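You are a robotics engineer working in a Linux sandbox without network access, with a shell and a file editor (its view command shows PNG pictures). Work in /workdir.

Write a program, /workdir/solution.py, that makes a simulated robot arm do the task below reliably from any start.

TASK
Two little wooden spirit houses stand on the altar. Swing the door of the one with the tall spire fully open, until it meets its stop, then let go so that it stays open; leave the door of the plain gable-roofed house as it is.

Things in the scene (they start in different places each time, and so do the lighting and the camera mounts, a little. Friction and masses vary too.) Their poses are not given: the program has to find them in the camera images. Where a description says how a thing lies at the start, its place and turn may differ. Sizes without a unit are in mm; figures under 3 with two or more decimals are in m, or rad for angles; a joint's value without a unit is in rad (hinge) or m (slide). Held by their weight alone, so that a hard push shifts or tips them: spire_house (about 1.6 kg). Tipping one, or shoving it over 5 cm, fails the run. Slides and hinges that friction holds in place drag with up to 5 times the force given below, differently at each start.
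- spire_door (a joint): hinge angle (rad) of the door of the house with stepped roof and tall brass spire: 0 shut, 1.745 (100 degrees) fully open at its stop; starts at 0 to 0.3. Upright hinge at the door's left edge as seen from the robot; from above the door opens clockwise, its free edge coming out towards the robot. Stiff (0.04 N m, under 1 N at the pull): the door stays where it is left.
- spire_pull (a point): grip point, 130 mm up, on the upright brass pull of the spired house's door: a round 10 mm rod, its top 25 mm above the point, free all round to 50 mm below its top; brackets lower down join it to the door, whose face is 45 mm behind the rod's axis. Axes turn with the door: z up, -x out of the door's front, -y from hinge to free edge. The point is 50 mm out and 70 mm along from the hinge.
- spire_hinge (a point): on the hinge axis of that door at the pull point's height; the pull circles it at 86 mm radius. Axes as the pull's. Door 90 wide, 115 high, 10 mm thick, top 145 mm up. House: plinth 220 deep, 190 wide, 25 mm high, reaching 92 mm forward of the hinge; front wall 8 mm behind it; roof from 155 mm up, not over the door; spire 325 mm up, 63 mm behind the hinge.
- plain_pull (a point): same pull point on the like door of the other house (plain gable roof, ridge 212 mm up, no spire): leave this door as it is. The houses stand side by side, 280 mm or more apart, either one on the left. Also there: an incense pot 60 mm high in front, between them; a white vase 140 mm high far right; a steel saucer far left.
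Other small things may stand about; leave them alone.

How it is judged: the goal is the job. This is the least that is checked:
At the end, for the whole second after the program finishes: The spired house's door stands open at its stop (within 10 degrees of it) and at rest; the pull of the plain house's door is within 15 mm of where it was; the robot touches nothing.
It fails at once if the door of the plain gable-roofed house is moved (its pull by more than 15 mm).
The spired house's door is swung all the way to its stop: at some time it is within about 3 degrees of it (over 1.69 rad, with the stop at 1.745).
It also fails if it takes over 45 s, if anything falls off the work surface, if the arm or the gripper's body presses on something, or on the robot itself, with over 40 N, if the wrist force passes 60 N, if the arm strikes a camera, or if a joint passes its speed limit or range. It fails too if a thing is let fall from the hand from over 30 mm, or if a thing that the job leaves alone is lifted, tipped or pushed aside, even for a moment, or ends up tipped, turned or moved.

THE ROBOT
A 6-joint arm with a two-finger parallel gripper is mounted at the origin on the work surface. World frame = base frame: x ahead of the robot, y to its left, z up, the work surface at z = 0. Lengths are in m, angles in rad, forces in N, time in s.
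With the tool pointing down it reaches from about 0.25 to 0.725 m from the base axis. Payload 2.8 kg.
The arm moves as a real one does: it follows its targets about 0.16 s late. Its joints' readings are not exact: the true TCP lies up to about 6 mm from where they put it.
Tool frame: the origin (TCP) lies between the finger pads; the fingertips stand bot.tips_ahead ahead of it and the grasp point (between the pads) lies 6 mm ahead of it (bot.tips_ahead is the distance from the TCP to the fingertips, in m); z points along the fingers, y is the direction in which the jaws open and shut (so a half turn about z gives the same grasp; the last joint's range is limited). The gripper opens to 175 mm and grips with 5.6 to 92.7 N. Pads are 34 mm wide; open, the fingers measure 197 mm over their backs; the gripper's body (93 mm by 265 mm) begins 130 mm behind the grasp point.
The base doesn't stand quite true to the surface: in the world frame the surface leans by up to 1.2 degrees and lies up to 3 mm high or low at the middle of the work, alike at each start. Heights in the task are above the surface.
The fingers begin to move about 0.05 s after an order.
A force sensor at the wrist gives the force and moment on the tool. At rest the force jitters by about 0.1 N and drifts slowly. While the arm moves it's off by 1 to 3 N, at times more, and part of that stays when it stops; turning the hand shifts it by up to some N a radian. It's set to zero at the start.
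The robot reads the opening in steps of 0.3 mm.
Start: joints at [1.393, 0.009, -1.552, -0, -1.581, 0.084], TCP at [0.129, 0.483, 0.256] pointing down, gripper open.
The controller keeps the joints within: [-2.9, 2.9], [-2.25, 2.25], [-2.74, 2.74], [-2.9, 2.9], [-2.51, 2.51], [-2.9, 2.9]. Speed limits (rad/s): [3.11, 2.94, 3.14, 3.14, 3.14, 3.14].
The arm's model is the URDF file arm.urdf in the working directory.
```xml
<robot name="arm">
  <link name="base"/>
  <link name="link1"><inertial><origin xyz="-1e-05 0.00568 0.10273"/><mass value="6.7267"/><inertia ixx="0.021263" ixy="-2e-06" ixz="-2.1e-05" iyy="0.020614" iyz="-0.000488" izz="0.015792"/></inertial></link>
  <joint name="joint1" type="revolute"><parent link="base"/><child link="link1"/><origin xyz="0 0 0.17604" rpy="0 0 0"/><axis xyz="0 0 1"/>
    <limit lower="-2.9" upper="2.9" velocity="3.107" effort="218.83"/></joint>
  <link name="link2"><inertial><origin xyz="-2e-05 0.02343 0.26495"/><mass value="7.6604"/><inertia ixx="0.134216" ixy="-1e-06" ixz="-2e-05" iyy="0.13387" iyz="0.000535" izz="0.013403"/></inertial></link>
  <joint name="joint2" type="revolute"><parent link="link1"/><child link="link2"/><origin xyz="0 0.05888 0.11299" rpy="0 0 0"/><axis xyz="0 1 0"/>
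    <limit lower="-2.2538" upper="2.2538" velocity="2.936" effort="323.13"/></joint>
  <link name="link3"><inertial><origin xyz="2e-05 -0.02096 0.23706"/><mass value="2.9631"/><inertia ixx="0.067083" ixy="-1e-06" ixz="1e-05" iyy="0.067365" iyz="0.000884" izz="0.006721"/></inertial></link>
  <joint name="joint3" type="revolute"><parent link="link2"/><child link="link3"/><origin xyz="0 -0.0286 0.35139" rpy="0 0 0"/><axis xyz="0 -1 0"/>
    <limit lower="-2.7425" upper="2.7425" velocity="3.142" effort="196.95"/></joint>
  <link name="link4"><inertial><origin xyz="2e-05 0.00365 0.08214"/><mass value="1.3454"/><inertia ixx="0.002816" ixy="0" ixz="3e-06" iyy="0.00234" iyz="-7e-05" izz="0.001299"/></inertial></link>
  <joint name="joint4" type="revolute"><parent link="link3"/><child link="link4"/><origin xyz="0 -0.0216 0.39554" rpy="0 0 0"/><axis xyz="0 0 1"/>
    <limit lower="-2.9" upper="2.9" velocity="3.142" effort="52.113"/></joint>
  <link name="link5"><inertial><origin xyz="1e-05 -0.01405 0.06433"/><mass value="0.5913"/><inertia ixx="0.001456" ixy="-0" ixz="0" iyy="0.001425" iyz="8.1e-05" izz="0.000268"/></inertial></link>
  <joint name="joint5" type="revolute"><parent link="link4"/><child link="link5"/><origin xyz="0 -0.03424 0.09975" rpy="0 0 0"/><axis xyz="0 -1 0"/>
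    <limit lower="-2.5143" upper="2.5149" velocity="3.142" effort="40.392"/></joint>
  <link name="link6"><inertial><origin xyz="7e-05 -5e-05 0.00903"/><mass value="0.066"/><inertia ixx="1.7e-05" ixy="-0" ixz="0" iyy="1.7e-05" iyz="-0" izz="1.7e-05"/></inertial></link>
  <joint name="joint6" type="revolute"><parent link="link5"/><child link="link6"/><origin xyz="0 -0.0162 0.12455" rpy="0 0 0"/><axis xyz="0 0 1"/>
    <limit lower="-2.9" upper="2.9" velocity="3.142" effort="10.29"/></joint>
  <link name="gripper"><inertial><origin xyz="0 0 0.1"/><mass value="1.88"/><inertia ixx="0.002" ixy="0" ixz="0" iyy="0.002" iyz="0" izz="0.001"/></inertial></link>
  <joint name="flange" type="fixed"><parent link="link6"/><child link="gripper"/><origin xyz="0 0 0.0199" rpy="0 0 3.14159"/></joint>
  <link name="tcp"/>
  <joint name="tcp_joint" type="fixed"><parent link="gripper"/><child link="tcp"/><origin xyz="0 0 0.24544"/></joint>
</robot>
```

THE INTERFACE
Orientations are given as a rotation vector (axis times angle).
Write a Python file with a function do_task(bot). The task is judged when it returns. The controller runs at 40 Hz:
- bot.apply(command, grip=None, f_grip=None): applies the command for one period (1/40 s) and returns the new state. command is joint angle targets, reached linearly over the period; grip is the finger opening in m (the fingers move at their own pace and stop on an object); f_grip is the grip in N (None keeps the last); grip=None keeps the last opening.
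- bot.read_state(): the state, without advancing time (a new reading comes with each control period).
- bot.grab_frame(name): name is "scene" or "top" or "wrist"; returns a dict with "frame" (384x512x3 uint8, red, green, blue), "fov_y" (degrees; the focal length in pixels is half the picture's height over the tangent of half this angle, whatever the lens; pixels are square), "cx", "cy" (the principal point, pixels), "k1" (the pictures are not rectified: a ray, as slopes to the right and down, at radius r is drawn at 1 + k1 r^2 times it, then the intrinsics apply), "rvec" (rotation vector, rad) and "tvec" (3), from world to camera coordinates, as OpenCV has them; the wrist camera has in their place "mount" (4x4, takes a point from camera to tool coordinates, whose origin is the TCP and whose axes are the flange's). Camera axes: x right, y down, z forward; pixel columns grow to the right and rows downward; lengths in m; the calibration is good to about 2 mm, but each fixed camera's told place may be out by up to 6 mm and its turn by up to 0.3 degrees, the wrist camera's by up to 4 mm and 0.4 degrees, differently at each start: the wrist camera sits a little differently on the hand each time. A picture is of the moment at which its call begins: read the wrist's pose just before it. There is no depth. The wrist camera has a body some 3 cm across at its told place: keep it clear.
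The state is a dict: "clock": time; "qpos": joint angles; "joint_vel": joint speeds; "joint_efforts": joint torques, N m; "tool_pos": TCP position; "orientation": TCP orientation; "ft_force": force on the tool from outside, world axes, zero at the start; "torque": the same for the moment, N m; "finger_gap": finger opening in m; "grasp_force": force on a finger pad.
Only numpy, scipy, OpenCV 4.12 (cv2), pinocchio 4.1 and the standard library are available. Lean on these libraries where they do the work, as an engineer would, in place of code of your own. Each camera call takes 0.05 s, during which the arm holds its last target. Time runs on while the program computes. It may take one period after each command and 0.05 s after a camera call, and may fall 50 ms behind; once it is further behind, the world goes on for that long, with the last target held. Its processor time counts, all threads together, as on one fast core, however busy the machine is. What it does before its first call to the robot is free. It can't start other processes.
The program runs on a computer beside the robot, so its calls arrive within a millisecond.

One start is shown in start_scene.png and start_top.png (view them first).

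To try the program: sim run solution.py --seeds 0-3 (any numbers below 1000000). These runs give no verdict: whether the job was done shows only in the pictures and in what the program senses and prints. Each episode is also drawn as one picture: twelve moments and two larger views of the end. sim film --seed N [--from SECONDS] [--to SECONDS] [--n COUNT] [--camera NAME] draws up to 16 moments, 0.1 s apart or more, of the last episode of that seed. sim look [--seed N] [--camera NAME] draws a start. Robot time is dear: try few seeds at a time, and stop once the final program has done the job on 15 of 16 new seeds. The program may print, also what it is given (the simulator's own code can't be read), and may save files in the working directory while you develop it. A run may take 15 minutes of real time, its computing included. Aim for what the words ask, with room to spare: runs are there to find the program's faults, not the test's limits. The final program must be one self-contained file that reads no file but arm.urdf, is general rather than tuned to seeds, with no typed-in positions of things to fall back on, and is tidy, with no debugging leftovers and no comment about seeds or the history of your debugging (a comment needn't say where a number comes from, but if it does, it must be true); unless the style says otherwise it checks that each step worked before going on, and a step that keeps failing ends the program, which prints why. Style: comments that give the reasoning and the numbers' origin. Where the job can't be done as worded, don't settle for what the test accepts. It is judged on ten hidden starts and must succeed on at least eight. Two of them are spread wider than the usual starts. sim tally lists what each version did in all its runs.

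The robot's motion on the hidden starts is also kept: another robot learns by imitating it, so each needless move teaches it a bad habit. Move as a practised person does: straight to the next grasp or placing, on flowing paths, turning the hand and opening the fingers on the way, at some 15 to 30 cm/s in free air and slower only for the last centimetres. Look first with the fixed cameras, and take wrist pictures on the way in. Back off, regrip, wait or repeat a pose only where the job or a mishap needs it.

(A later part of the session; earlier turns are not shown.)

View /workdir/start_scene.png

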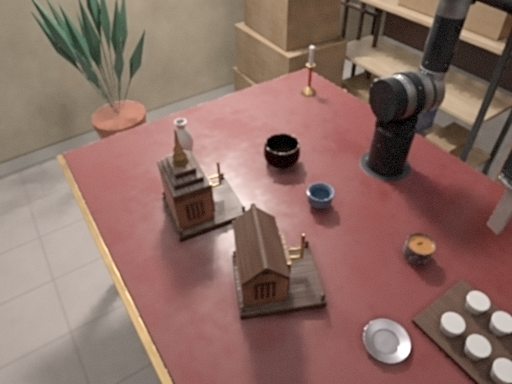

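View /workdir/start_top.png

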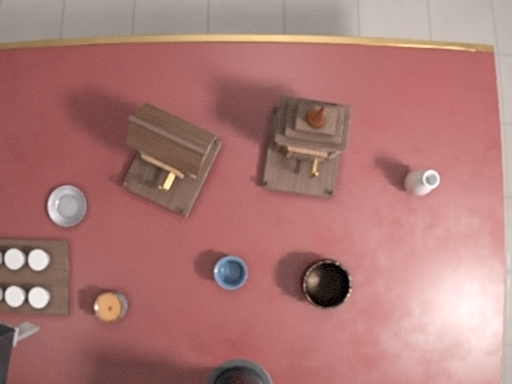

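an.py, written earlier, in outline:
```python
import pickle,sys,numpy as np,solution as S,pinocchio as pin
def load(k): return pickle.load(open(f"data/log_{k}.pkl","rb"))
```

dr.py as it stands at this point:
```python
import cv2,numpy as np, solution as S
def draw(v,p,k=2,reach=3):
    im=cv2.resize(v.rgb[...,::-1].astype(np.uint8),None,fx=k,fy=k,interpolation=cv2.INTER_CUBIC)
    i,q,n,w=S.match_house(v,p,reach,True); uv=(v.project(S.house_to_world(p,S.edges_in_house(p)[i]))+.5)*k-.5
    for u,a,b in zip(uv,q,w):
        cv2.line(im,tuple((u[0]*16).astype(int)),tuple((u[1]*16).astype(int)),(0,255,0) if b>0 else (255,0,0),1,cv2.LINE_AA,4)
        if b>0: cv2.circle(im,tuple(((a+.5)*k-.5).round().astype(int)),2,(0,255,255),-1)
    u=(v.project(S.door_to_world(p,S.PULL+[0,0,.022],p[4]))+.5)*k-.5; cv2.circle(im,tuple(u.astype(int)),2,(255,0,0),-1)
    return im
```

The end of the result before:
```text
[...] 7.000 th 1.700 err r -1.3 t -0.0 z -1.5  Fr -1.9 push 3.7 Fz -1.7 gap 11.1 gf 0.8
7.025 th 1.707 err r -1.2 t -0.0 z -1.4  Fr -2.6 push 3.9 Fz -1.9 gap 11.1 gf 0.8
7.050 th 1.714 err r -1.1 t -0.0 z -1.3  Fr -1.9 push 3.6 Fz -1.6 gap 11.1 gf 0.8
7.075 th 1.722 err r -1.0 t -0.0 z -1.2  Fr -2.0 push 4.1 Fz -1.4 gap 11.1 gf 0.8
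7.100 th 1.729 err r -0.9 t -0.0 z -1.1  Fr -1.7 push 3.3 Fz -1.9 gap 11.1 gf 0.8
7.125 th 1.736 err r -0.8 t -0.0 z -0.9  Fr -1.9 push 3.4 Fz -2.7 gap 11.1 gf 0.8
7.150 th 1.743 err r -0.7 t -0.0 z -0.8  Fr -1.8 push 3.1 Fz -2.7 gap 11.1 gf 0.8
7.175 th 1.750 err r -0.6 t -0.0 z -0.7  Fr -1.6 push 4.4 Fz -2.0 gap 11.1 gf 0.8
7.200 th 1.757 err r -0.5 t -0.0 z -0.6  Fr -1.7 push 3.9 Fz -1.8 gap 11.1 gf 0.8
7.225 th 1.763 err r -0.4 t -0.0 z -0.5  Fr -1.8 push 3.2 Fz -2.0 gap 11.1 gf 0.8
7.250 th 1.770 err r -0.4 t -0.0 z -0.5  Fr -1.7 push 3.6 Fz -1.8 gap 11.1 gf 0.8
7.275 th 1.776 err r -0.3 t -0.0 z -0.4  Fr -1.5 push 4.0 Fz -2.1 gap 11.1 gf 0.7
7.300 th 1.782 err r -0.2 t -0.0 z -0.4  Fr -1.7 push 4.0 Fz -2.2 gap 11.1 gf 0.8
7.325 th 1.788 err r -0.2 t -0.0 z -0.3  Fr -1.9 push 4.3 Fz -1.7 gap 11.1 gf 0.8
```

View /workdir/pics/film_26_3.png

```bash
cd /workdir; cat > t3.py <<'E'
import sys,cv2,numpy as np,solution as S
from an import load
from dr import draw
o=[]
for k in sys.argv[1:]:
    L=load(k); tp=[x["frame"][40:260,60:460,::-1] for n,_,x in L["shots"] if n=="top"]
    st,x=[(s,x) for n,s,x in L["shots"] if n=="wrist"][-1]; t,g,r,p=L["fit"][-1]
    o.append(np.hstack([cv2.resize(cv2.addWeighted(tp[0],.5,tp[-1],.5,0),(909,500),interpolation=cv2.INTER_CUBIC),draw(S.View(x,st,L["shift"]),g if p is None else p)[:500]]))
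cv2.imwrite("pics/z.png",np.vstack(o))
E
python3 t3.py 32497 10783 45373 21458
```

View /workdir/pics/z.png

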